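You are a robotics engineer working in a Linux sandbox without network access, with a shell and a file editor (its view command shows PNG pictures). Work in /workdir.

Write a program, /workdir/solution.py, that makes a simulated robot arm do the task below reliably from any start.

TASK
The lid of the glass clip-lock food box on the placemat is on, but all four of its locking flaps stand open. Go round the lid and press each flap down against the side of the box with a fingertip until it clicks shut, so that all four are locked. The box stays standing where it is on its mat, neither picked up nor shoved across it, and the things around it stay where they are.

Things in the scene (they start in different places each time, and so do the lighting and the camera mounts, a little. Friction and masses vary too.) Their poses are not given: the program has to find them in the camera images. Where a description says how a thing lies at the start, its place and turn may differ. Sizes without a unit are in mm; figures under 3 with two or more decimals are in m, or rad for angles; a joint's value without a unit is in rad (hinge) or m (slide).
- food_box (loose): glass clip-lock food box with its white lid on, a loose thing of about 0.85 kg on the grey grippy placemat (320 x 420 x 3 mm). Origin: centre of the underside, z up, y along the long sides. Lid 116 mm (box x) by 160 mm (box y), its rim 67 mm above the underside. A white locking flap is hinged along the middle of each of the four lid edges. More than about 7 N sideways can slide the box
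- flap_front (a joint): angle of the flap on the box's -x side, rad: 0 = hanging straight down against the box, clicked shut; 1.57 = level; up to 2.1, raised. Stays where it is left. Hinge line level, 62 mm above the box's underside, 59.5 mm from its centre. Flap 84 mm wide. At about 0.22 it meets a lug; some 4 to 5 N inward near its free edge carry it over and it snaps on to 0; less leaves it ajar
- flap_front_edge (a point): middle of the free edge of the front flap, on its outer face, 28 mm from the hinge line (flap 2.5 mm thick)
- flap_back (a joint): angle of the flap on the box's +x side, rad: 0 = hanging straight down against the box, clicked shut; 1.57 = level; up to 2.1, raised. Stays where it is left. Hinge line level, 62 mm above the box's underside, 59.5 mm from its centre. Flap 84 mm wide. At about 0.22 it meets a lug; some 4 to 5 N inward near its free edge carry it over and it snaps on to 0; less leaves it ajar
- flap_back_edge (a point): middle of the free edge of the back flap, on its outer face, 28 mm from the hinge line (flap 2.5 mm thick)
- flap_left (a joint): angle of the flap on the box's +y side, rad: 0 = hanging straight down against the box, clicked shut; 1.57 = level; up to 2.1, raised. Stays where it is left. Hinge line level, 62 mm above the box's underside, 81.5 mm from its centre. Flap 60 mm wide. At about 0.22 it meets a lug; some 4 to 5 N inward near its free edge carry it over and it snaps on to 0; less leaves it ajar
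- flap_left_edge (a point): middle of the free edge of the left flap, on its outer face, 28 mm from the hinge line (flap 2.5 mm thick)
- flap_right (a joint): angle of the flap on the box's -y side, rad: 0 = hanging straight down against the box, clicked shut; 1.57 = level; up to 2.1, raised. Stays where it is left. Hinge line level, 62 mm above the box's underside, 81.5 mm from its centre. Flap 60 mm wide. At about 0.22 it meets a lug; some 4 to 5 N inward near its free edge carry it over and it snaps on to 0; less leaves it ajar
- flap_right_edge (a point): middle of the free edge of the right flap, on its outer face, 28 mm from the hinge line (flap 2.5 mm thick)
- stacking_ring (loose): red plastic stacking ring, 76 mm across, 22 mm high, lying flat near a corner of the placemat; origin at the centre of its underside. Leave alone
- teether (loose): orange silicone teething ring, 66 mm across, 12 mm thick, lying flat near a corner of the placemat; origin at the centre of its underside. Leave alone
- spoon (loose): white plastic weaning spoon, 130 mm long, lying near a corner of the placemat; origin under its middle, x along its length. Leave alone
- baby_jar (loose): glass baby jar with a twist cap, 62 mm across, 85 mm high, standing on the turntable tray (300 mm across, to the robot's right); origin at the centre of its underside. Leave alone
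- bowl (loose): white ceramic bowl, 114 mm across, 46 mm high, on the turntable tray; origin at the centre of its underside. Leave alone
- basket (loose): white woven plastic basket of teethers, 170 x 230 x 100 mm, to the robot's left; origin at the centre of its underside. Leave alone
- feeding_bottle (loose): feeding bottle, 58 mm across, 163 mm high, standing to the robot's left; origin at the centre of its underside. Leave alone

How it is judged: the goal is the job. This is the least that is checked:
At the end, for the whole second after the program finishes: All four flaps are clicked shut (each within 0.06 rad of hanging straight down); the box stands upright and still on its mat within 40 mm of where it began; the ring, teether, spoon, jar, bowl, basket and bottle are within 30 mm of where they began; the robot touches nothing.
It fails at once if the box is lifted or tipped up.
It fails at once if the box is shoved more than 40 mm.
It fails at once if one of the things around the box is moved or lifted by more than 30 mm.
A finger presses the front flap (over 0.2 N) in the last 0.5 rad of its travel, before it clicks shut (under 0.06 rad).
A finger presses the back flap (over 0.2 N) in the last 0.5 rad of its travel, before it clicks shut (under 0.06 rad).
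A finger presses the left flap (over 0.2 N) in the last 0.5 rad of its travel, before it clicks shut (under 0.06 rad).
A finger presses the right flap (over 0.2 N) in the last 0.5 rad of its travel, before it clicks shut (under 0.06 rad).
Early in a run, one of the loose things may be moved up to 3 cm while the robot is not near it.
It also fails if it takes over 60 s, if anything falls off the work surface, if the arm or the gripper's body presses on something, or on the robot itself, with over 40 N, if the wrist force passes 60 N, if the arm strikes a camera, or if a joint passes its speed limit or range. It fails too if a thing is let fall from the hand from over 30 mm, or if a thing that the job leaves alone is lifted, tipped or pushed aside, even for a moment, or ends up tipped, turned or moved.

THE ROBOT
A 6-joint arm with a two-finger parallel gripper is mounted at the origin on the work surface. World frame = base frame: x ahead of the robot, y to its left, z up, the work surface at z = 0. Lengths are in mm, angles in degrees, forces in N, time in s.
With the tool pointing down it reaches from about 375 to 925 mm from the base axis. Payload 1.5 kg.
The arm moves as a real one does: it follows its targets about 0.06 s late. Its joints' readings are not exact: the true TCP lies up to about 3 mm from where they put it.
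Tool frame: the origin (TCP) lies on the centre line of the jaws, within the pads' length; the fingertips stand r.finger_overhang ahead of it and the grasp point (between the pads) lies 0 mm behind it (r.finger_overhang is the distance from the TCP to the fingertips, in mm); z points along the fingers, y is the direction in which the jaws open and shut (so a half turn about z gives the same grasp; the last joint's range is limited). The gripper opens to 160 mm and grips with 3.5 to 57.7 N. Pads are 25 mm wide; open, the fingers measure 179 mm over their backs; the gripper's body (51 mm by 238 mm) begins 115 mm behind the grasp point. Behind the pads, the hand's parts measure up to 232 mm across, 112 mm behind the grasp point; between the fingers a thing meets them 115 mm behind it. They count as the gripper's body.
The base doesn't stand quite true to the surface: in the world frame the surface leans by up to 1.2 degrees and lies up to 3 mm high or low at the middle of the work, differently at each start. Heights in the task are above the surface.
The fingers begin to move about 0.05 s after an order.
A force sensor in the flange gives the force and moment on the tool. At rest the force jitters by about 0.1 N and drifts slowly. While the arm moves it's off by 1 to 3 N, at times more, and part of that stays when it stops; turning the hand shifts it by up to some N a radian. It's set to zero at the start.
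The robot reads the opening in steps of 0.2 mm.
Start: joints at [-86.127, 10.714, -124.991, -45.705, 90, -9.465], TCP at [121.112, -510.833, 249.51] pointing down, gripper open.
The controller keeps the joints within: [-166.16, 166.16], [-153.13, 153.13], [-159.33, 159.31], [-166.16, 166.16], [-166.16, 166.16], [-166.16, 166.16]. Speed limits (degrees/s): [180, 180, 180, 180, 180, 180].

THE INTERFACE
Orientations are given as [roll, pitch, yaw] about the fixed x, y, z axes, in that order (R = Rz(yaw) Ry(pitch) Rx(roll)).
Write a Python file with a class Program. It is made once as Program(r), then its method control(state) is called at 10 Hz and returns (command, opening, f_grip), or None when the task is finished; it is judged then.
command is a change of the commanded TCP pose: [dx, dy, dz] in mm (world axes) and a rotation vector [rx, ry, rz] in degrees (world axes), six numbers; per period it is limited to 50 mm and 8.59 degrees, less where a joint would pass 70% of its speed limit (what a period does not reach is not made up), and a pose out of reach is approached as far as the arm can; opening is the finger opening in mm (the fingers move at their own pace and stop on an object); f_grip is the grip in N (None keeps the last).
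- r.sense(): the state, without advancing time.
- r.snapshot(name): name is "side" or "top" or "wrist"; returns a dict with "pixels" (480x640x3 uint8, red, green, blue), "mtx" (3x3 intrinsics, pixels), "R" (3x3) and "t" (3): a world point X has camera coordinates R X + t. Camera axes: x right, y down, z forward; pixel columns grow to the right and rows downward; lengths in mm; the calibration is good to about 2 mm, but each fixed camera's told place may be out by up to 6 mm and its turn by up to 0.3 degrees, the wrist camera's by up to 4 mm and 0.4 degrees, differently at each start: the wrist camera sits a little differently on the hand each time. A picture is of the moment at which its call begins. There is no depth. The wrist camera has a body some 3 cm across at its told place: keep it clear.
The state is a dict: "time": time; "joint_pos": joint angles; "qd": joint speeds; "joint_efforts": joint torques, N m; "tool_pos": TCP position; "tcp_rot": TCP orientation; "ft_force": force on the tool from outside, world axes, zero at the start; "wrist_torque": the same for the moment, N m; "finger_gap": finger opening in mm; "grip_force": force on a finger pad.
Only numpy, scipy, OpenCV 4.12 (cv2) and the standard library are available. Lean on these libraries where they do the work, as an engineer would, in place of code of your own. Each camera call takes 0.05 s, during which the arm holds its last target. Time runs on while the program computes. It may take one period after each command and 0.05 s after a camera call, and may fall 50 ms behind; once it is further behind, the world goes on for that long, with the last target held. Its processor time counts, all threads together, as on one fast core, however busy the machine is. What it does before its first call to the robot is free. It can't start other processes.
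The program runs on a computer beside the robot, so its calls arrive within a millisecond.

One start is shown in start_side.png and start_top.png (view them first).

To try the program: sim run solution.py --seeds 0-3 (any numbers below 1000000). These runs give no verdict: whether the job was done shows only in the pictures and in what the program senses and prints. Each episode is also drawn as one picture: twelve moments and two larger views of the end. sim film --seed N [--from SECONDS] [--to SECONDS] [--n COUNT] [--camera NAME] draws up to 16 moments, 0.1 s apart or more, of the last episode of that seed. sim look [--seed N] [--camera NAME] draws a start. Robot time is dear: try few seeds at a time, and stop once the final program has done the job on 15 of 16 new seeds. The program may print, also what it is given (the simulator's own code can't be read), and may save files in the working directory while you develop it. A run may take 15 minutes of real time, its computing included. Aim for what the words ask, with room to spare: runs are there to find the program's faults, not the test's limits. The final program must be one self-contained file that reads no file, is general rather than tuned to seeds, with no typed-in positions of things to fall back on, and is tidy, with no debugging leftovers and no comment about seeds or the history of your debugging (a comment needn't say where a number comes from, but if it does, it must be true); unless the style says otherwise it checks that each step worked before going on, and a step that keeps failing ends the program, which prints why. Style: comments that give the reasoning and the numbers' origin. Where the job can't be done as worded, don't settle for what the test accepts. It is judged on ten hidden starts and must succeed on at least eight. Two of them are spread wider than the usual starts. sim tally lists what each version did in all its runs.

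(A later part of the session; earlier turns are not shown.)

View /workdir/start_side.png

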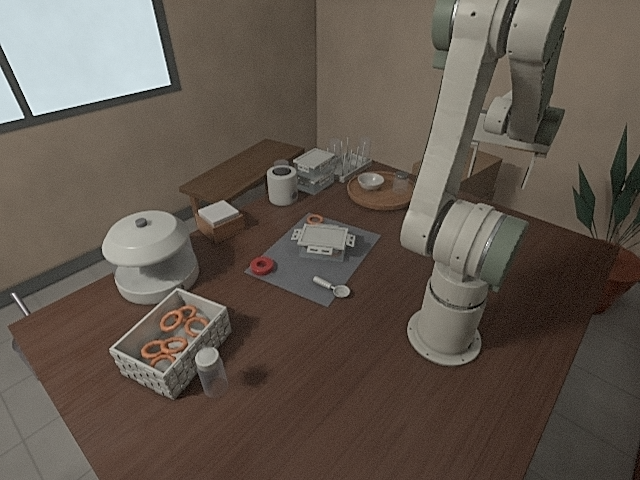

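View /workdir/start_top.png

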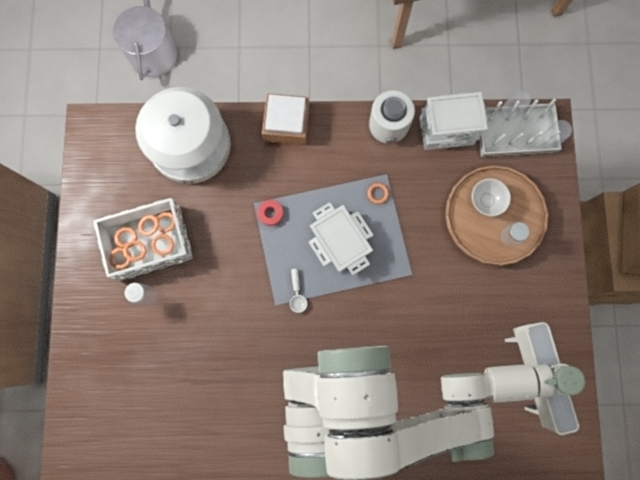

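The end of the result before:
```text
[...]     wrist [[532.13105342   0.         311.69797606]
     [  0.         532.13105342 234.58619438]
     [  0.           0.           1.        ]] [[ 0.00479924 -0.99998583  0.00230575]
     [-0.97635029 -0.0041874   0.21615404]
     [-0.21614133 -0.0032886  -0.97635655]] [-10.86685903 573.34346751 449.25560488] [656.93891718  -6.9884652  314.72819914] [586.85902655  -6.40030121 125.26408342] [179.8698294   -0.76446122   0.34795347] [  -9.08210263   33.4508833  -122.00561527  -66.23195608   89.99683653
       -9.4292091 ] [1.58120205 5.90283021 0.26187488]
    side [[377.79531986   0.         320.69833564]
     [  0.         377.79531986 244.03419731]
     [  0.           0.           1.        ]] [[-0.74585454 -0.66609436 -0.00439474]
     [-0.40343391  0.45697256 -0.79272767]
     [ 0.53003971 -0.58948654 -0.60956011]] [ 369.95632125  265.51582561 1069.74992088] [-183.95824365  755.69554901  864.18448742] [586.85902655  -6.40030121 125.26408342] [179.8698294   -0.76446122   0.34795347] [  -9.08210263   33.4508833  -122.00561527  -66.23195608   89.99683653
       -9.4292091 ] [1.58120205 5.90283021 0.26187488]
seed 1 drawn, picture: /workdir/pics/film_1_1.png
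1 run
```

```bash
cd /workdir; ls d; python3 -c "
import cv2,numpy as np
I=[cv2.imread(f'd/{i}.png') for i in ['e4_wrist','e7_wrist','e8_wrist','e9_side']]
cv2.imwrite('m.png',cv2.resize(np.vstack([np.hstack(I[:2]),np.hstack(I[2:])]),None,fx=1.5,fy=1.5,interpolation=cv2.INTER_CUBIC))"
```

View /workdir/m.png

View /workdir/pics/film_1_1.png

```text
e1_top.png
e2_side.png
e3_wrist.png
e4_wrist.png
e5_side.png
e6_top.png
e7_wrist.png
e8_wrist.png
e9_side.png
ex1.pk
```

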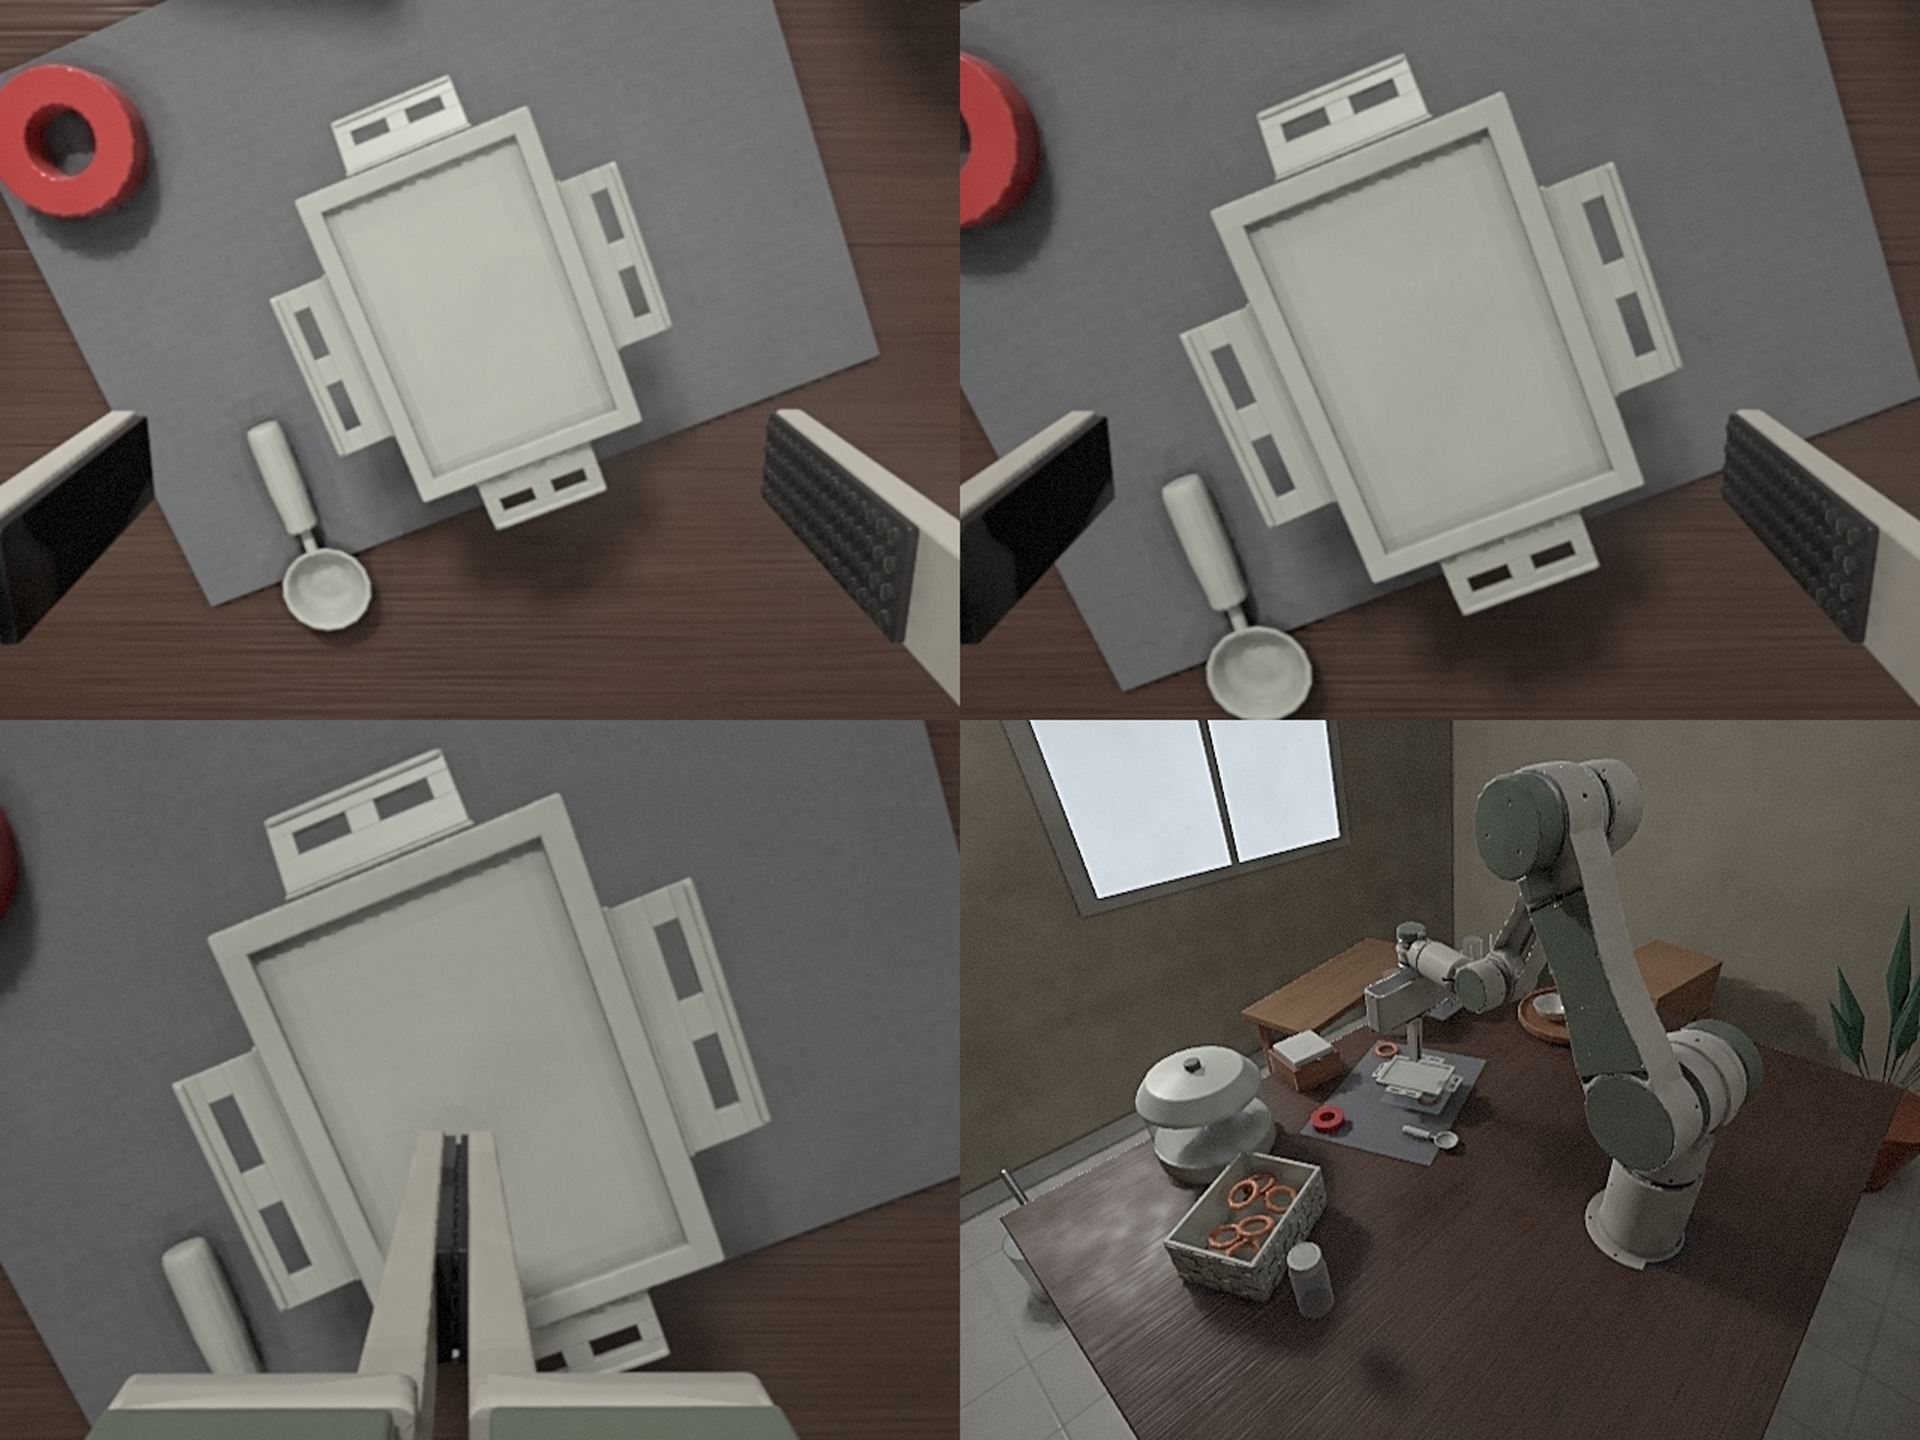

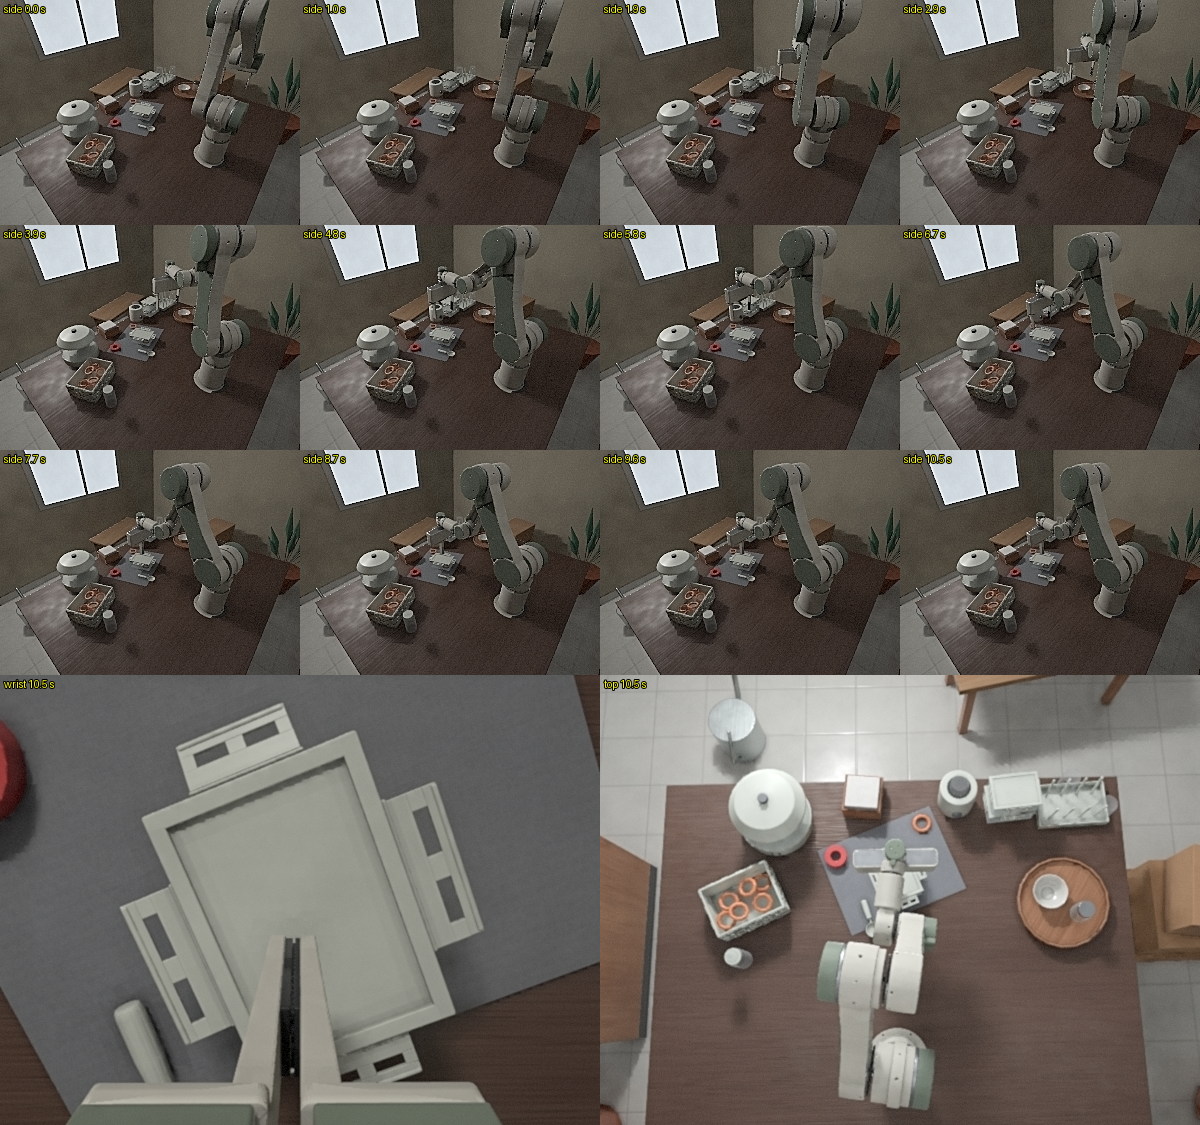

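```bash
cd /workdir; cat > solution.py <<'E'
"""Lock the four flaps of a clip-lock food box, one after the other, with the closed fingertips.

Units: mm, N, s; angles in rad unless a name says otherwise.
"""
from collections import namedtuple

import cv2
import numpy as np
from scipy.ndimage import map_coordinates
from scipy.optimize import least_squares
from scipy.spatial.transform import Rotation

cv2.setNumThreads(1)
UP = np.array([0.0, 0.0, 1.0])

LID_HALF = np.array([58.0, 80.0])
RIM_HEIGHT = 67.0
MAT_THICKNESS = 3.0
HINGE_Z = 62.0 - RIM_HEIGHT
FLAP_LENGTH = 28.0
SKIRT_DEPTH = 9.0
Flap = namedtuple("Flap", "name normal hinge width")
FLAPS = [Flap("front", np.array([-1.0, 0.0, 0.0]), 59.5, 84.0),
         Flap("right", np.array([0.0, -1.0, 0.0]), 81.5, 60.0),
         Flap("back", np.array([1.0, 0.0, 0.0]), 59.5, 84.0),
         Flap("left", np.array([0.0, 1.0, 0.0]), 81.5, 60.0)]
FINGER_HALF = 12.5


class Failure(Exception):
    """A step did not work; the message says why."""


def turn_z(angle):
    return Rotation.from_rotvec(angle * UP).as_matrix()


def lid_to_world(lid, points):
    return np.asarray(points) @ turn_z(lid[3]).T + lid[:3]


class View:
    def __init__(self, shot, shift=np.zeros(3)):
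        self.K, self.R = np.array(shot["mtx"]), np.array(shot["R"])
        self.centre = -self.R.T @ np.array(shot["t"]) + shift
        self.white = cv2.GaussianBlur(shot["pixels"].min(axis=2).astype(np.float32), (0, 0), 0.8)
        self.usable = np.ones(self.white.shape, np.uint8)

    def project(self, points):
        q = (points - self.centre) @ (self.K @ self.R).T
        return q[..., :2] / q[..., 2:]

    def hide(self, points):
        cv2.fillConvexPoly(self.usable, cv2.convexHull(self.project(points).astype(np.int32)), 0)

    def sample(self, points):
        uv = self.project(points)
        at = [uv[..., 1], uv[..., 0]]
        return (map_coordinates(self.white, at, order=1, mode="nearest"),
                map_coordinates(self.usable, at, order=0) > 0)


def lid_template(yaw, cell):
    half = int(132 / cell)
    axis = np.arange(-half, half + 1) * cell
    xy = np.stack(np.meshgrid(axis, axis, indexing="ij"), -1) @ turn_z(yaw)[:2, :2]
    def inside(half_size):
        return np.clip((half_size - np.abs(xy)).min(axis=-1) / cell + 0.5, 0, 1)
    shape = inside(LID_HALF)
    for flap in FLAPS[:2]:
        size = np.where(flap.normal[:2] != 0, flap.hinge + 0.9 * FLAP_LENGTH, flap.width / 2)
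        shape = np.maximum(shape, 0.8 * inside(size))
    return shape.astype(np.float32)


def search_lid(view, low, high, cell):
    z = MAT_THICKNESS + RIM_HEIGHT
    yaws = np.radians(np.arange(0, 180, 5))
    templates = [lid_template(yaw, cell) for yaw in yaws]
    pad = len(templates[0]) // 2 * cell
    xs, ys = (np.arange(a - pad, b + pad, cell) for a, b in zip(low, high))
    plan, _ = view.sample(np.stack(np.broadcast_arrays(xs[:, None], ys[None], z), -1))
    scores = np.array([cv2.matchTemplate(plan, t, cv2.TM_CCOEFF_NORMED) for t in templates])
    k, i, j = np.unravel_index(scores.argmax(), scores.shape)
    return np.array([xs[i] + pad, ys[j] + pad, z, yaws[k]]), scores.max()


def outline_points(view, lid):
    eye = (view.centre - lid[:3]) @ turn_z(lid[3])
    points, normals = [], []
    for flap in FLAPS:
        along = np.cross(UP, flap.normal)
        edge, end = np.abs(flap.normal[:2]) @ LID_HALF, np.abs(along[:2]) @ LID_HALF
        z = -SKIRT_DEPTH if eye @ flap.normal > edge else 0.0
        for u in np.arange(flap.width / 2 + 4, end - 3, 2.0):
            for side in (-1, 1):
                points.append(edge * flap.normal + side * u * along + z * UP)
                normals.append(flap.normal)
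    return np.array(points), np.array(normals)


def find_edges(view, points, normals, reach):
    step = 0.25
    offsets = np.arange(-reach - 1, reach + 1 + step, step)
    values, usable = view.sample(points[:, None] + offsets[:, None] * normals[:, None])
    fall = (values[:, :-8] - values[:, 8:]) / (values[:, :-8] + 1)
    fall_abs = values[:, :-4] - values[:, 4:]
    best = fall_abs[:, 2:-2].argmax(axis=1)
    good = usable.all(axis=1) & (fall[np.arange(len(best)), best] > 0.12)
    return offsets[best + 4], good


def fit_lid(view, lid, fit_height):
    free = [0, 1, 2, 3] if fit_height else [0, 1, 3]
    lid = lid.copy()
    for reach in (9.0, 4.0, 2.5):
        points, normals = outline_points(view, lid)
        world, outward = lid_to_world(lid, points), normals @ turn_z(lid[3]).T
        offset, good = find_edges(view, world, outward, reach)
        if good.sum() < 20:
            return None
        points, normals = points[good], normals[good]
        seen = (world + offset[:, None] * outward)[good]
        # Each edge point and the camera span a plane, in which the lid's edge must lie.
        planes = np.cross(np.cross(UP, outward[good]), seen - view.centre)
        planes /= np.linalg.norm(planes, axis=1, keepdims=True)

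        def misfit(values):
            lid[free] = values
            return ((lid_to_world(lid, points) - view.centre) * planes).sum(axis=1)

        result = least_squares(misfit, lid[free], loss="cauchy", f_scale=reach / 6, x_scale="jac")
        agree = np.abs(misfit(result.x)) < 1.0
    across = np.abs(normals[:, 0]) > 0.5
    print('   fit',lid.round(3),good.sum(),agree.sum(),(agree&across).sum(),np.std(misfit(result.x)[agree]).round(2))
    if agree.mean() < 0.6 or min((agree & across).sum(), (agree & ~across).sum()) < 8:
        return None
    return lid
E
cat > t1.py <<'E'
from solution import *
import pickle,time
sh=pickle.load(open('d/ex1.pk','rb'))
t=time.time();l,sc=search_lid(View(sh[0][1]),(350,-450),(950,450),4.);print(l,sc,time.time()-t)
for i in (3,6,7):
    v=View(sh[i][1]);t=time.time();l2,sc=search_lid(v,l[:2]-60,l[:2]+60,3.);print(l2,sc,time.time()-t)
    fit_lid(v,l2,True);print(time.time()-t)
    st=sh[i][2];Rt=Rotation.from_euler('xyz',st['tcp_rot'],degrees=True).as_matrix()
    print('cam in tool',Rt.T@(v.centre-st['tool_pos']))
# finger features
for uv in [(279,274),(328,274)]:
    ray=Rt.T@v.R.T@np.linalg.inv(v.K)@[*uv,1];c=Rt.T@(v.centre-st['tool_pos']);print(c+ray*(11-c[2])/ray[2])
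for uv in [(240,432),(355,432)]:
    ray=Rt.T@v.R.T@np.linalg.inv(v.K)@[*uv,1];print(c+ray*(12.5-c[0])/ray[0])
top=sh[0][1]
for i in range(1,7):
    d=dict(top);d['pixels']=cv2.imread(f'pics/look_{i}.png')[:,:,::-1]
    print(search_lid(View(d),(350,-450),(950,450),4.), search_lid(View(d),(780,-550),(950,550),4.))
E
python3 t1.py
```

```text
[590.          -2.          70.           1.91986218] 0.83043635 0.06804275512695312
[593.         -11.          70.           1.91986218] 0.75128263 0.0576634407043457
   fit [591.458 -10.278  68.263   1.951] 108 108 64 0.27
0.06745481491088867
cam in tool [  72.60998744    1.40535056 -188.54951476]
[593.         -11.          70.           1.91986218] 0.74097824 0.05624699592590332
   fit [591.29  -10.412  67.941   1.952] 108 108 64 0.28
0.06546401977539062
cam in tool [  72.59763636    1.35940963 -188.53611054]
[593.          -8.          70.           1.91986218] 0.64005476 0.05844926834106445
   fit [591.249 -10.595  67.401   1.95 ] 97 90 53 0.34
0.0676422119140625
cam in tool [  72.60812994    1.43227983 -188.52777885]
[  9.78452713 -11.4504204   11.        ]
[ 9.76130138  7.75958412 11.        ]
[ 12.5        -12.35934137 -98.0303847 ]
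[ 12.5          9.65131351 -98.07108341]
(array([590.        ,  -2.        ,  70.        ,   1.91986218]), np.float32(0.83043635)) (array([ 8.88000000e+02, -4.02000000e+02,  7.00000000e+01,  6.10865238e-01]), np.float32(0.64934486))
(array([574.        ,  82.        ,  70.        ,   2.61799388]), np.float32(0.8691708)) (array([ 8.52000000e+02, -4.06000000e+02,  7.00000000e+01,  7.85398163e-01]), np.float32(0.67850906))
(array([ 594.        , -190.        ,   70.        ,    0.78539816]), np.float32(0.79564375)) (array([ 8.68000000e+02, -4.42000000e+02,  7.00000000e+01,  7.85398163e-01]), np.float32(0.66533077))
(array([ 5.06000000e+02, -1.80000000e+01,  7.00000000e+01,  1.74532925e-01]), np.float32(0.8181089)) (array([ 8.44000000e+02, -4.26000000e+02,  7.00000000e+01,  7.85398163e-01]), np.float32(0.6663149))
(array([506.        , 138.        ,  70.        ,   0.52359878]), np.float32(0.8347748)) (array([ 8.88000000e+02, -4.06000000e+02,  7.00000000e+01,  6.98131701e-01]), np.float32(0.65035534))
(array([6.06000000e+02, 6.60000000e+01, 7.00000000e+01, 5.23598776e-01]), np.float32(0.8491319)) (array([ 8.44000000e+02, -4.02000000e+02,  7.00000000e+01,  5.23598776e-01]), np.float32(0.77847147))
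```

```bash
cd /workdir; for s in $(seq 7 30); do sim look --seed $s --camera top; done | tail -1; cat > t2.py <<'E'
from solution import *
import pickle,time
sh=pickle.load(open('d/ex1.pk','rb'))
def search(view, low, high, cell,sig):
    z = 70
    yaws = np.radians(np.arange(0, 180, 4))
    hp=lambda a: a-cv2.GaussianBlur(a,(0,0),sig/cell)
    templates = [hp(cv2.GaussianBlur(lid_template(yaw, cell),(0,0),0.7)) for yaw in yaws]
    pad = len(templates[0]) // 2 * cell
    xs, ys = (np.arange(a - pad, b + pad, cell) for a, b in zip(low, high))
    plan, _ = view.sample(np.stack(np.broadcast_arrays(xs[:, None], ys[None], z), -1))
    plan=hp(plan)
    scores = np.array([cv2.matchTemplate(plan, t, cv2.TM_CCOEFF_NORMED) for t in templates])
    k, i, j = np.unravel_index(scores.argmax(), scores.shape)
    m=scores.max(0); b=m.max(); m[max(i-15,0):i+15,max(j-15,0):j+15]=0
    return np.array([xs[i] + pad, ys[j] + pad, np.degrees(yaws[k]), b,m.max()]).round(2)
np.set_printoptions(suppress=True)
top=sh[0][1];T=[]
for i in [*range(1,7),*range(8,32)]:
    d=dict(top);im=cv2.imread(f'pics/look_{i}.png');d['pixels']=im[:,:,::-1];T.append(im[80:340,150:480])
    print(i,*[search(View(d),(350,-500),(950,500),4.,s) for s in (8,16)])
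for i in (3,6,7): print([search(View(sh[i][1]),(530,-70),(650,50),3.,s) for s in (8,16)])
cv2.imwrite('m.png',np.vstack([np.hstack(T[i:i+6]) for i in range(0,30,6)]))
E
python3 t2.py
```

View /workdir/m.png

```text
picture: /workdir/pics/look_31.png
1 [586.    -4.   112.     0.58   0.23] [586.    -4.   112.     0.68   0.31]
2 [574.    80.   152.     0.53   0.24] [574.    80.   152.     0.62   0.31]
3 [ 594.   -192.     44.      0.42    0.23] [ 594.   -192.     44.      0.55    0.31]
4 [506.   -20.     8.     0.5    0.23] [506.   -20.     8.     0.56   0.31]
5 [502.   136.    32.     0.55   0.26] [502.   136.    32.     0.64   0.29]
6 [606.    64.    28.     0.53   0.27] [606.    64.    28.     0.65   0.34]
8 [526.   -52.    92.     0.52   0.24] [526.   -52.    92.     0.63   0.33]
9 [530.    48.    20.     0.51   0.28] [530.    48.    20.     0.6    0.35]
10 [598.    24.    40.     0.46   0.23] [598.    24.    40.     0.52   0.32]
11 [ 562.   -144.     36.      0.6     0.24] [ 562.   -144.     36.      0.7     0.33]
12 [ 518.   -140.     28.      0.57    0.25] [ 518.   -140.     28.      0.65    0.31]
13 [602.   128.   152.     0.58   0.25] [606.   128.   152.     0.7    0.31]
14 [514.    36.   168.     0.44   0.27] [514.    36.   168.     0.56   0.31]
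15 [498.    88.    44.     0.65   0.27] [498.    88.    44.     0.74   0.32]
16 [530.   -24.    24.     0.59   0.25] [530.   -24.    24.     0.66   0.3 ]
17 [586.    56.    48.     0.57   0.26] [586.    52.    48.     0.65   0.3 ]
18 [602.     8.    80.     0.46   0.26] [602.     8.    80.     0.59   0.32]
19 [594.    -8.    60.     0.63   0.25] [594.    -8.    60.     0.68   0.3 ]
20 [518.    60.   160.     0.62   0.24] [518.    60.   160.     0.71   0.33]
21 [ 506.   -132.    168.      0.62    0.26] [ 506.   -132.    168.      0.74    0.33]
22 [602.   -36.    48.     0.51   0.23] [602.   -36.    48.     0.59   0.32]
23 [ 562.   -100.      4.      0.5     0.26] [ 562.   -100.      4.      0.67    0.35]
24 [550.    -8.    68.     0.61   0.26] [550.    -8.    68.     0.69   0.35]
25 [530.   -68.    12.     0.61   0.25] [530.   -68.    12.     0.64   0.33]
26 [ 490.   -224.      0.      0.52    0.26] [ 490.   -224.      0.      0.59    0.3 ]
27 [542.     4.   132.     0.61   0.24] [542.     4.   132.     0.69   0.32]
28 [562.   -76.   148.     0.5    0.27] [562.   -76.   148.     0.58   0.33]
29 [478.   168.   132.     0.59   0.26] [478.   168.   132.     0.63   0.33]
30 [554.    -8.    60.     0.52   0.23] [554.    -8.    60.     0.63   0.31]
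31 [510.   -52.     4.     0.45   0.28] [506.   -52.     4.     0.61   0.3 ]
[array([593.  , -10.  , 112.  ,   0.5 ,   0.16]), array([590.  , -10.  , 112.  ,   0.56,   0.15])]
[array([593.  , -10.  , 112.  ,   0.48,   0.15]), array([593.  , -10.  , 112.  ,   0.53,   0.17])]
[array([593.  , -10.  , 112.  ,   0.32,   0.16]), array([593.  , -10.  , 112.  ,   0.33,   0.17])]
```

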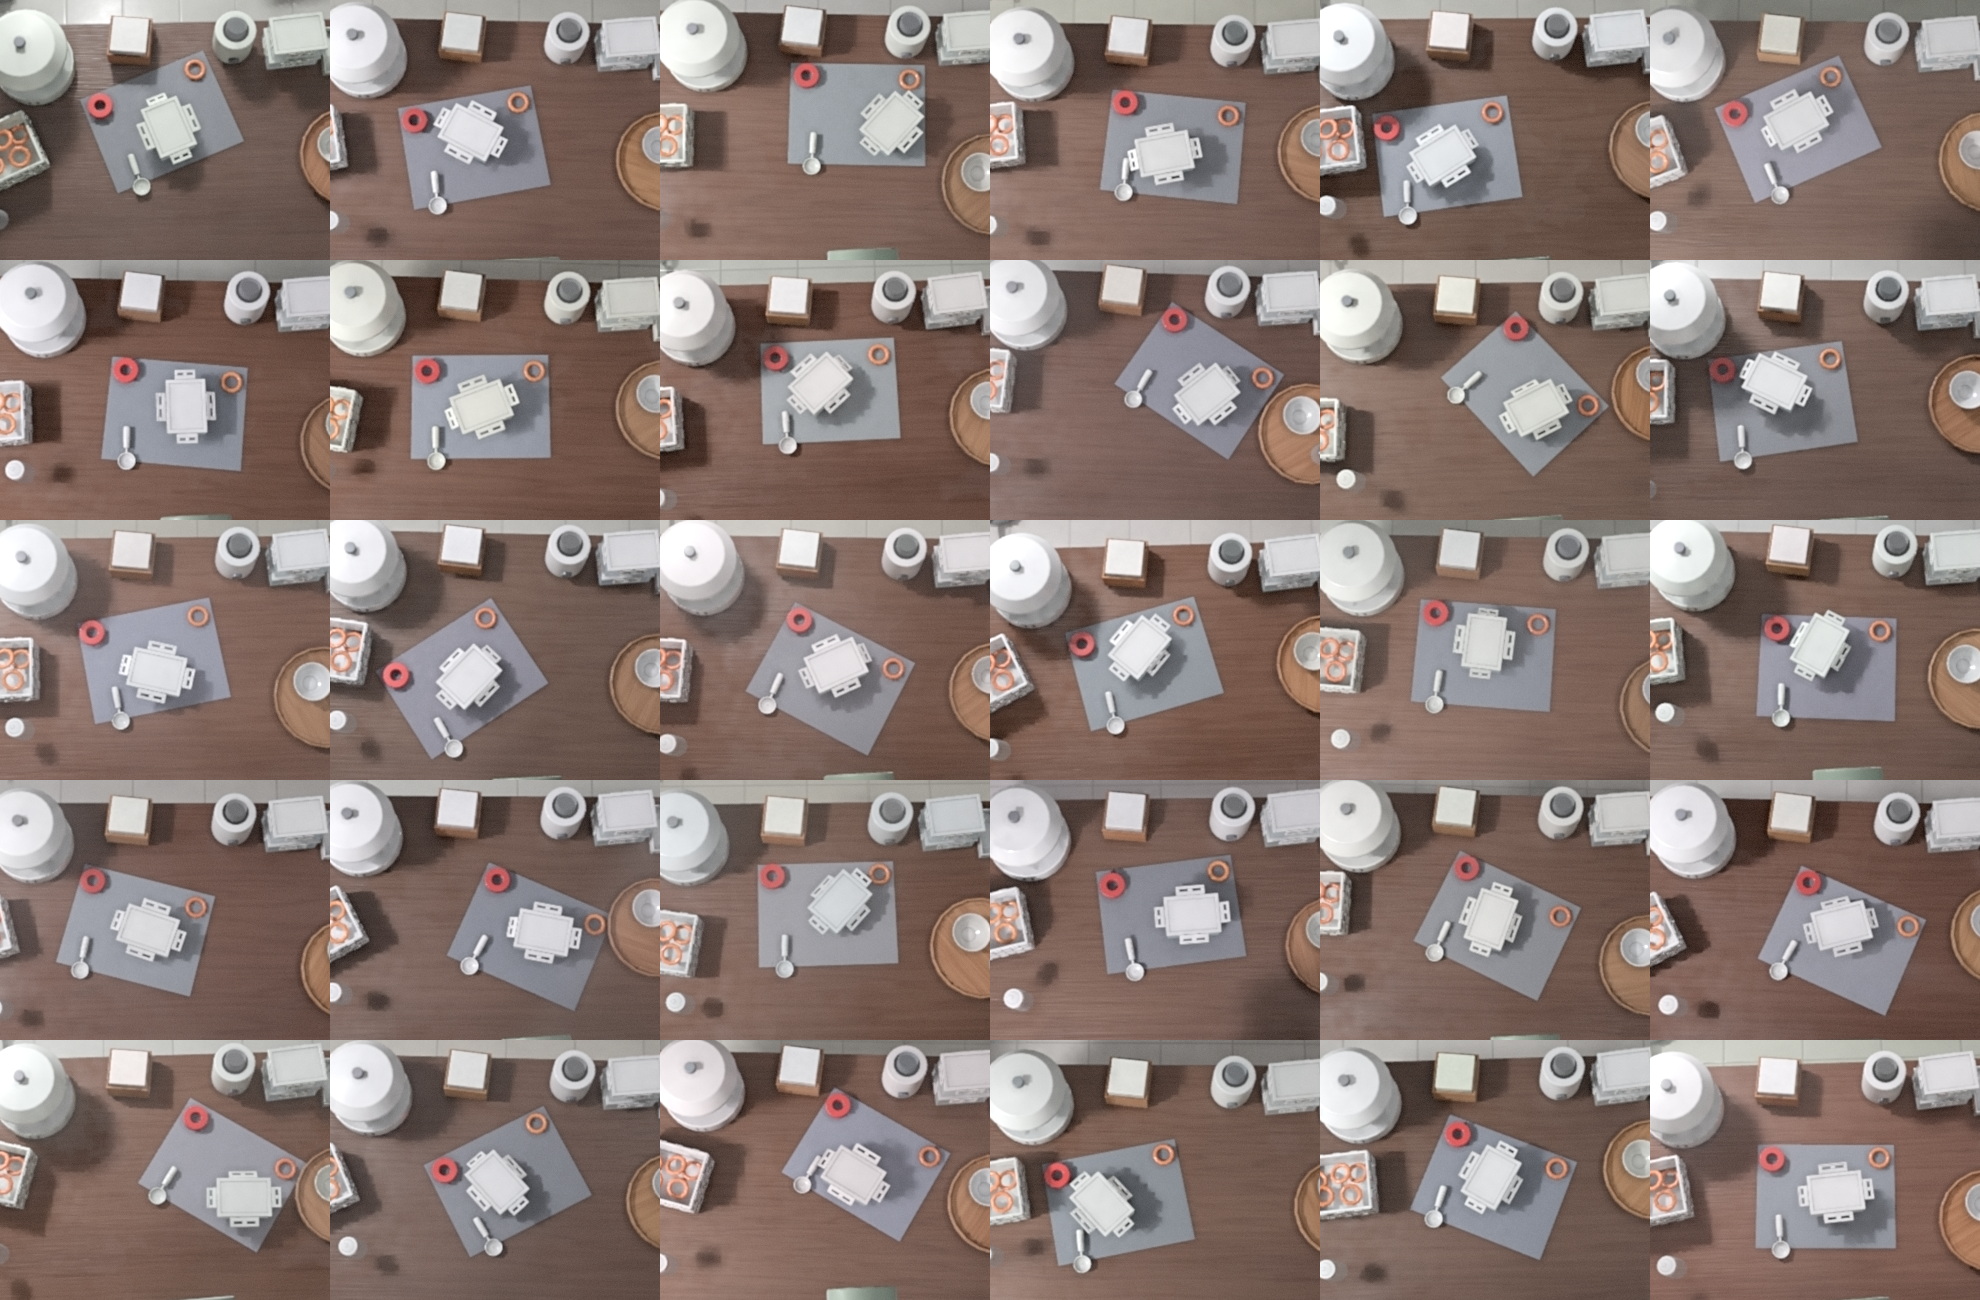

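```bash
cd /workdir; python3 - <<'E'
s=open('solution.py').read()
s=s.replace('''    return shape.astype(np.float32)
''','''    return cv2.GaussianBlur(shape.astype(np.float32), (0, 0), 0.7)
''')
s=s.replace('''    yaws = np.radians(np.arange(0, 180, 5))
    templates = [lid_template(yaw, cell) for yaw in yaws]
''','''    def outline(image):
        return image - cv2.GaussianBlur(image, (0, 0), 16.0 / cell)

    yaws = np.radians(np.arange(0, 180, 4))
    templates = [outline(lid_template(yaw, cell)) for yaw in yaws]
''').replace("    scores = np.array([cv2.matchTemplate(plan,","    plan = outline(plan)\n    scores = np.array([cv2.matchTemplate(plan,")
open('perc.py','w').write(s)
open('ex2.py','w').write(s+'''
import pickle
def wrap(a,p=2*np.pi): return (a+p/2)%p-p/2
def hand(yaw): return Rotation.from_euler("xyz",[np.pi,0,yaw])
class Program:
    def __init__(self,r):
        self.r=r; self.state=r.sense(); self.g=self.run(); self.opening=160.; self.shots=[]; self.log=[]; self.tag=''
        self.pos=np.array(self.state['tool_pos']); self.rot=Rotation.from_euler('xyz',self.state['tcp_rot'],degrees=True)
        self.shift=np.zeros(3)
    def control(self,st):
        self.state=st; self.log.append((self.tag,self.pos.copy(),st))
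        c=next(self.g,None)
        if c is None: pickle.dump((self.shots,self.log),open('/workdir/d/ex2.pk','wb'))
        return c
    def step(self,pos,rot=None):
        rot=self.rot if rot is None else rot
        c=np.r_[pos-self.pos,(rot*self.rot.inv()).as_rotvec(degrees=True)]; self.pos,self.rot=np.array(pos),rot
        return c,self.opening,10.
    def wait(self,n):
        for _ in range(n): yield self.step(self.pos)
    def move(self,pos,yaw=None,speed=250.):
        p0,r0=self.pos,self.rot
        rv=np.zeros(3) if yaw is None else (hand(yaw)*r0.inv()).as_rotvec()
        pol=lambda p:np.array([np.hypot(p[0],p[1]),np.arctan2(p[1],p[0]),p[2]])
        a,b=pol(p0),pol(pos);d=np.linalg.norm(pos-p0)
        n=int(np.ceil(10*max(1.5*d/speed,1.5*np.degrees(np.linalg.norm(rv))/82,np.sqrt(6*d/1200),0.1)))
        for u in np.arange(1,n+1)/n:
            u=u*u*(3-2*u); q=a+(b-a)*u
            yield self.step(np.array([q[0]*np.cos(q[1]),q[0]*np.sin(q[1]),q[2]]),Rotation.from_rotvec(rv*u)*r0)
    def sync(self):
        print('sync',self.state['time'],(self.state['tool_pos']-self.pos).round(2),self.state['tcp_rot'].round(2))
        self.pos=np.array(self.state['tool_pos']); self.rot=Rotation.from_euler('xyz',self.state['tcp_rot'],degrees=True)
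    def look(self):
        st=self.r.sense(); d=self.r.snapshot('wrist'); R=Rotation.from_euler('xyz',st['tcp_rot'],degrees=True).as_matrix()
        v=View(d,R@self.shift); self.shots.append((d,st,self.shift.copy(),self.lid.copy()))
        cv2.imwrite(f'/workdir/d/w{len(self.shots)}.png',d['pixels'][:,:,::-1])
        if st['finger_gap']<50:
            v.hide(np.array([[x,y,z] for x in(-17,17) for y in(-16,16) for z in(15,-110)])@R.T+st['tool_pos'])
            v.usable[440:]=0
        return v,R
    def yaw_for(self,flap):
        n=turn_z(self.lid[3])@flap.normal; az=np.arctan2(self.lid[1],self.lid[0])
        return az+wrap(np.arctan2(n[1],n[0])-az,np.pi)
    def run(self):
        self.lid,sc=search_lid(View(self.r.snapshot('top')),(350,-500),(950,500),4.);print(self.lid,sc)
        yield from self.wait(3); self.sync()
        self.opening=0.
        az=np.arctan2(self.lid[1],self.lid[0])
        yield from self.move(self.lid[:3]+130*UP,az,450.)
        fits=[]
        for f in (FLAPS[1],FLAPS[0]):
            y=self.yaw_for(f)
            yield from self.move(self.lid[:3]+110*UP-45*turn_z(y)[:,0],y)
            yield from self.wait(3)
            v,R=self.look()
            if not fits:
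                l,sc=search_lid(v,self.lid[:2]-60,self.lid[:2]+60,3.);print(l,sc); l[3]=self.lid[3]+wrap(l[3]-self.lid[3],np.pi); self.lid=l
            self.lid=fit_lid(v,self.lid,True); fits.append((self.lid,R))
        (a,Ra),(b,Rb)=fits
        self.shift[:2]=np.linalg.solve((Ra-Rb)[:2,:2],(b-a)[:2]); self.lid[:3]+=Rb@self.shift; print('shift',self.shift)
        for x in (0,-44):
            self.tag=''
            yield from self.move(lid_to_world(self.lid,[x,0,11+8]))
            yield from self.wait(3); f0=self.state['ft_force'].copy(); self.tag='touch'
            for i in range(40):
                yield self.step(self.pos-0.6*UP)
                if self.state['ft_force'][2]-f0[2]>3: break
            z=self.state['tool_pos'][2]-11; print('touch',x,z-self.lid[2])
            yield from self.wait(2)
            yield from self.move(self.pos+25*UP)
        self.shift[2]=self.lid[2]-z; self.lid[2]=z
        for k,f in enumerate(FLAPS):
            self.tag=''
            at=lambda s,h:lid_to_world(self.lid,f.normal*(f.hinge+s+12.5)+(HINGE_Z+h+11)*UP)
            yield from self.move(at(15,28),self.yaw_for(f))
            yield from self.wait(2); self.tag='down%d'%k
            yield from self.move(at(15,-31),speed=60)
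            yield from self.wait(3); self.tag='push%d'%k
            for s in np.arange(15,0.9,-0.7):
                yield self.step(at(s,-31))
                n=turn_z(self.lid[3])@f.normal
                print(f.name,round(s,1),(((self.state['tool_pos']-at(0,0))@n)).round(2),(self.state['tool_pos']-at(0,0))[2].round(1),'F',(self.state['ft_force']@n).round(2),self.state['ft_force'][2].round(2))
            yield from self.wait(2); self.look(); self.tag=''
            yield from self.move(at(10,-31))
            yield from self.move(at(10,25))
            y=self.yaw_for(FLAPS[(k+1)%4])
            yield from self.move(lid_to_world(self.lid,f.normal*(f.hinge+8)+70*UP)-60*turn_z(y)[:,0],y)
            yield from self.wait(3)
            v,R=self.look(); print(self.lid); self.lid=fit_lid(v,self.lid,False)
''')
E
sim run ex2.py --seeds 1
```

```text
seed 1: ran (47.32 s, 0.07 s of it while the program computed)
  peaks (forces smoothed over 0.04 s; joint_speed as a share of its limit): {'wrist_N': 13.19, 'joint_speed': 0.48}
  printed:
    [586.          -4.          70.           1.95476876] 0.67536217
    sync 0.35 [-0.   -0.02  0.02] [-179.9     0.64  -76.67]
    [592.         -10.          70.           1.95476876] 0.4318597
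       fit [590.643 -11.022  67.37    1.951] 105 105 64 0.25
       fit [594.138  -9.965  66.899   1.95 ] 108 108 64 0.22
    shift [1.65466049 1.97537186 0.        ]
    touch 0 -3.478269586230823
    touch -44 -0.4671259349108823
    front 15.0 16.98 -27.0 F -0.42 0.37
    front 14.3 16.98 -26.9 F -0.57 0.45
    front 13.6 16.56 -26.8 F 0.04 0.15
    front 12.9 15.65 -27.1 F 0.42 -0.74
    front 12.2 14.77 -27.1 F 0.34 -0.38
    front 11.5 13.92 -27.0 F 0.2 -0.25
    front 10.8 13.15 -27.0 F 0.25 -0.32
    front 10.1 12.42 -26.9 F 0.49 -0.19
    front 9.4 11.71 -26.9 F 0.35 -0.23
    front 8.7 10.97 -26.9 F 0.34 -0.33
    front 8.0 10.29 -26.9 F 0.09 -0.29
    front 7.3 9.56 -26.9 F 0.32 -0.27
    front 6.6 8.83 -27.0 F 0.2 -0.33
    front 5.9 8.17 -26.9 F 0.36 -0.23
    front 5.2 7.47 -26.9 F -0.03 -0.22
    front 4.5 6.84 -26.9 F 0.22 -0.5
    front 3.8 6.31 -26.9 F 0.72 -0.79
    front 3.1 5.79 -26.8 F 1.1 -0.37
    front 2.4 5.34 -26.7 F 1.49 -0.22
    front 1.7 4.19 -26.9 F 1.12 -0.09
    front 1.0 2.82 -27.1 F 0.31 0.48
    [592.91705219 -12.23407983  66.45291454   1.95028305]
       fit [592.138 -11.973  66.453   1.95 ] 59 59 45 0.3
    right 15.0 14.43 -27.1 F 3.26 0.28
    right 14.3 14.56 -27.0 F 3.22 0.2
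    right 13.6 14.07 -26.8 F 3.37 0.25
    right 12.9 13.06 -26.9 F 3.75 -0.0
    right 12.2 12.14 -27.0 F 3.99 0.12
    right 11.5 11.43 -26.9 F 4.08 0.07
    right 10.8 10.69 -26.9 F 4.11 0.29
    right 10.1 9.96 -26.9 F 3.61 0.1
    right 9.4 9.24 -26.9 F 3.82 -0.38
    right 8.7 8.55 -26.9 F 4.06 -0.23
    right 8.0 7.84 -26.9 F 4.2 -0.4
    right 7.3 7.29 -26.8 F 4.44 -0.25
    right 6.6 6.74 -26.7 F 4.82 0.09
    right 5.9 6.19 -26.6 F 5.26 -0.14
    right 5.2 5.53 -26.5 F 5.25 0.11
    right 4.5 4.65 -26.7 F 5.25 0.1
    right 3.8 3.28 -27.1 F 4.12 0.66
    right 3.1 2.55 -27.2 F 3.59 0.19
    right 2.4 1.99 -27.1 F 4.42 -0.02
    right 1.7 1.8 -26.9 F 6.55 -2.13
    right 1.0 1.12 -26.9 F 6.22 -1.63
    [592.13842994 -11.97332656  66.45291454   1.95048375]
       fit [592.17  -12.972  66.453   1.954] 76 76 54 0.24
    back 15.0 12.94 -27.1 F 0.69 0.43
    back 14.3 12.99 -27.1 F 0.59 0.49
    back 13.6 12.43 -26.9 F 0.91 0.57
    back 12.9 11.65 -26.8 F 1.19 -0.24
    back 12.2 10.76 -26.8 F 1.1 0.16
    back 11.5 9.91 -26.8 F 0.91 -0.08
    back 10.8 9.15 -26.7 F 1.11 -0.36
    back 10.1 8.42 -26.7 F 1.17 -0.2
    back 9.4 7.75 -26.7 F 1.34 -0.28
    back 8.7 7.32 -26.8 F 1.74 -0.56
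    back 8.0 6.83 -26.9 F 2.26 -0.69
    back 7.3 6.28 -27.0 F 2.6 -0.58
    back 6.6 5.6 -27.1 F 2.66 -1.43
    back 5.9 4.02 -27.0 F 1.85 -0.62
    back 5.2 2.76 -26.7 F 1.18 -0.02
    back 4.5 2.52 -26.8 F 1.87 0.16
    back 3.8 1.99 -26.8 F 1.85 0.15
    back 3.1 1.75 -26.9 F 2.65 1.08
    back 2.4 1.57 -27.0 F 4.46 2.98
    back 1.7 1.3 -27.0 F 4.93 2.44
    back 1.0 0.25 -26.9 F 4.35 1.28
    [592.16952094 -12.97217093  66.45291454   1.95394925]
       fit [593.2   -15.235  66.453   1.953] 59 59 43 0.33
    left 15.0 15.59 -27.1 F -3.24 0.46
    left 14.3 15.34 -27.0 F -3.28 0.27
    left 13.6 14.65 -27.0 F -2.82 0.28
    left 12.9 14.08 -27.1 F -3.02 0.16
    left 12.2 13.48 -27.2 F -2.65 -0.57
    left 11.5 12.61 -27.1 F -2.49 -0.25
    left 10.8 11.74 -27.0 F -2.04 0.07
    left 10.1 10.96 -26.9 F -2.41 0.2
    left 9.4 10.23 -26.9 F -2.28 -0.41
    left 8.7 9.54 -26.9 F -2.06 -0.12
    left 8.0 8.84 -26.9 F -2.11 0.22
    left 7.3 8.13 -26.9 F -2.15 0.16
    left 6.6 7.63 -27.0 F -1.91 -0.19
    left 5.9 7.12 -27.1 F -1.54 -0.12
    left 5.2 6.61 -27.2 F -1.03 -0.38
    left 4.5 6.03 -27.3 F -0.97 -0.68
    left 3.8 5.34 -27.4 F -0.63 -1.81
    left 3.1 3.13 -26.6 F -3.29 -0.02
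    left 2.4 2.41 -26.5 F -2.48 -0.1
    left 1.7 2.22 -26.7 F -1.73 1.24
    left 1.0 1.96 -26.8 F -0.15 2.43
    [593.19990633 -15.23539768  66.45291454   1.95344262]
       fit [593.757 -14.032  66.453   1.951] 60 60 38 0.16
seed 1 drawn, picture: /workdir/pics/film_2_1.png
1 run
```

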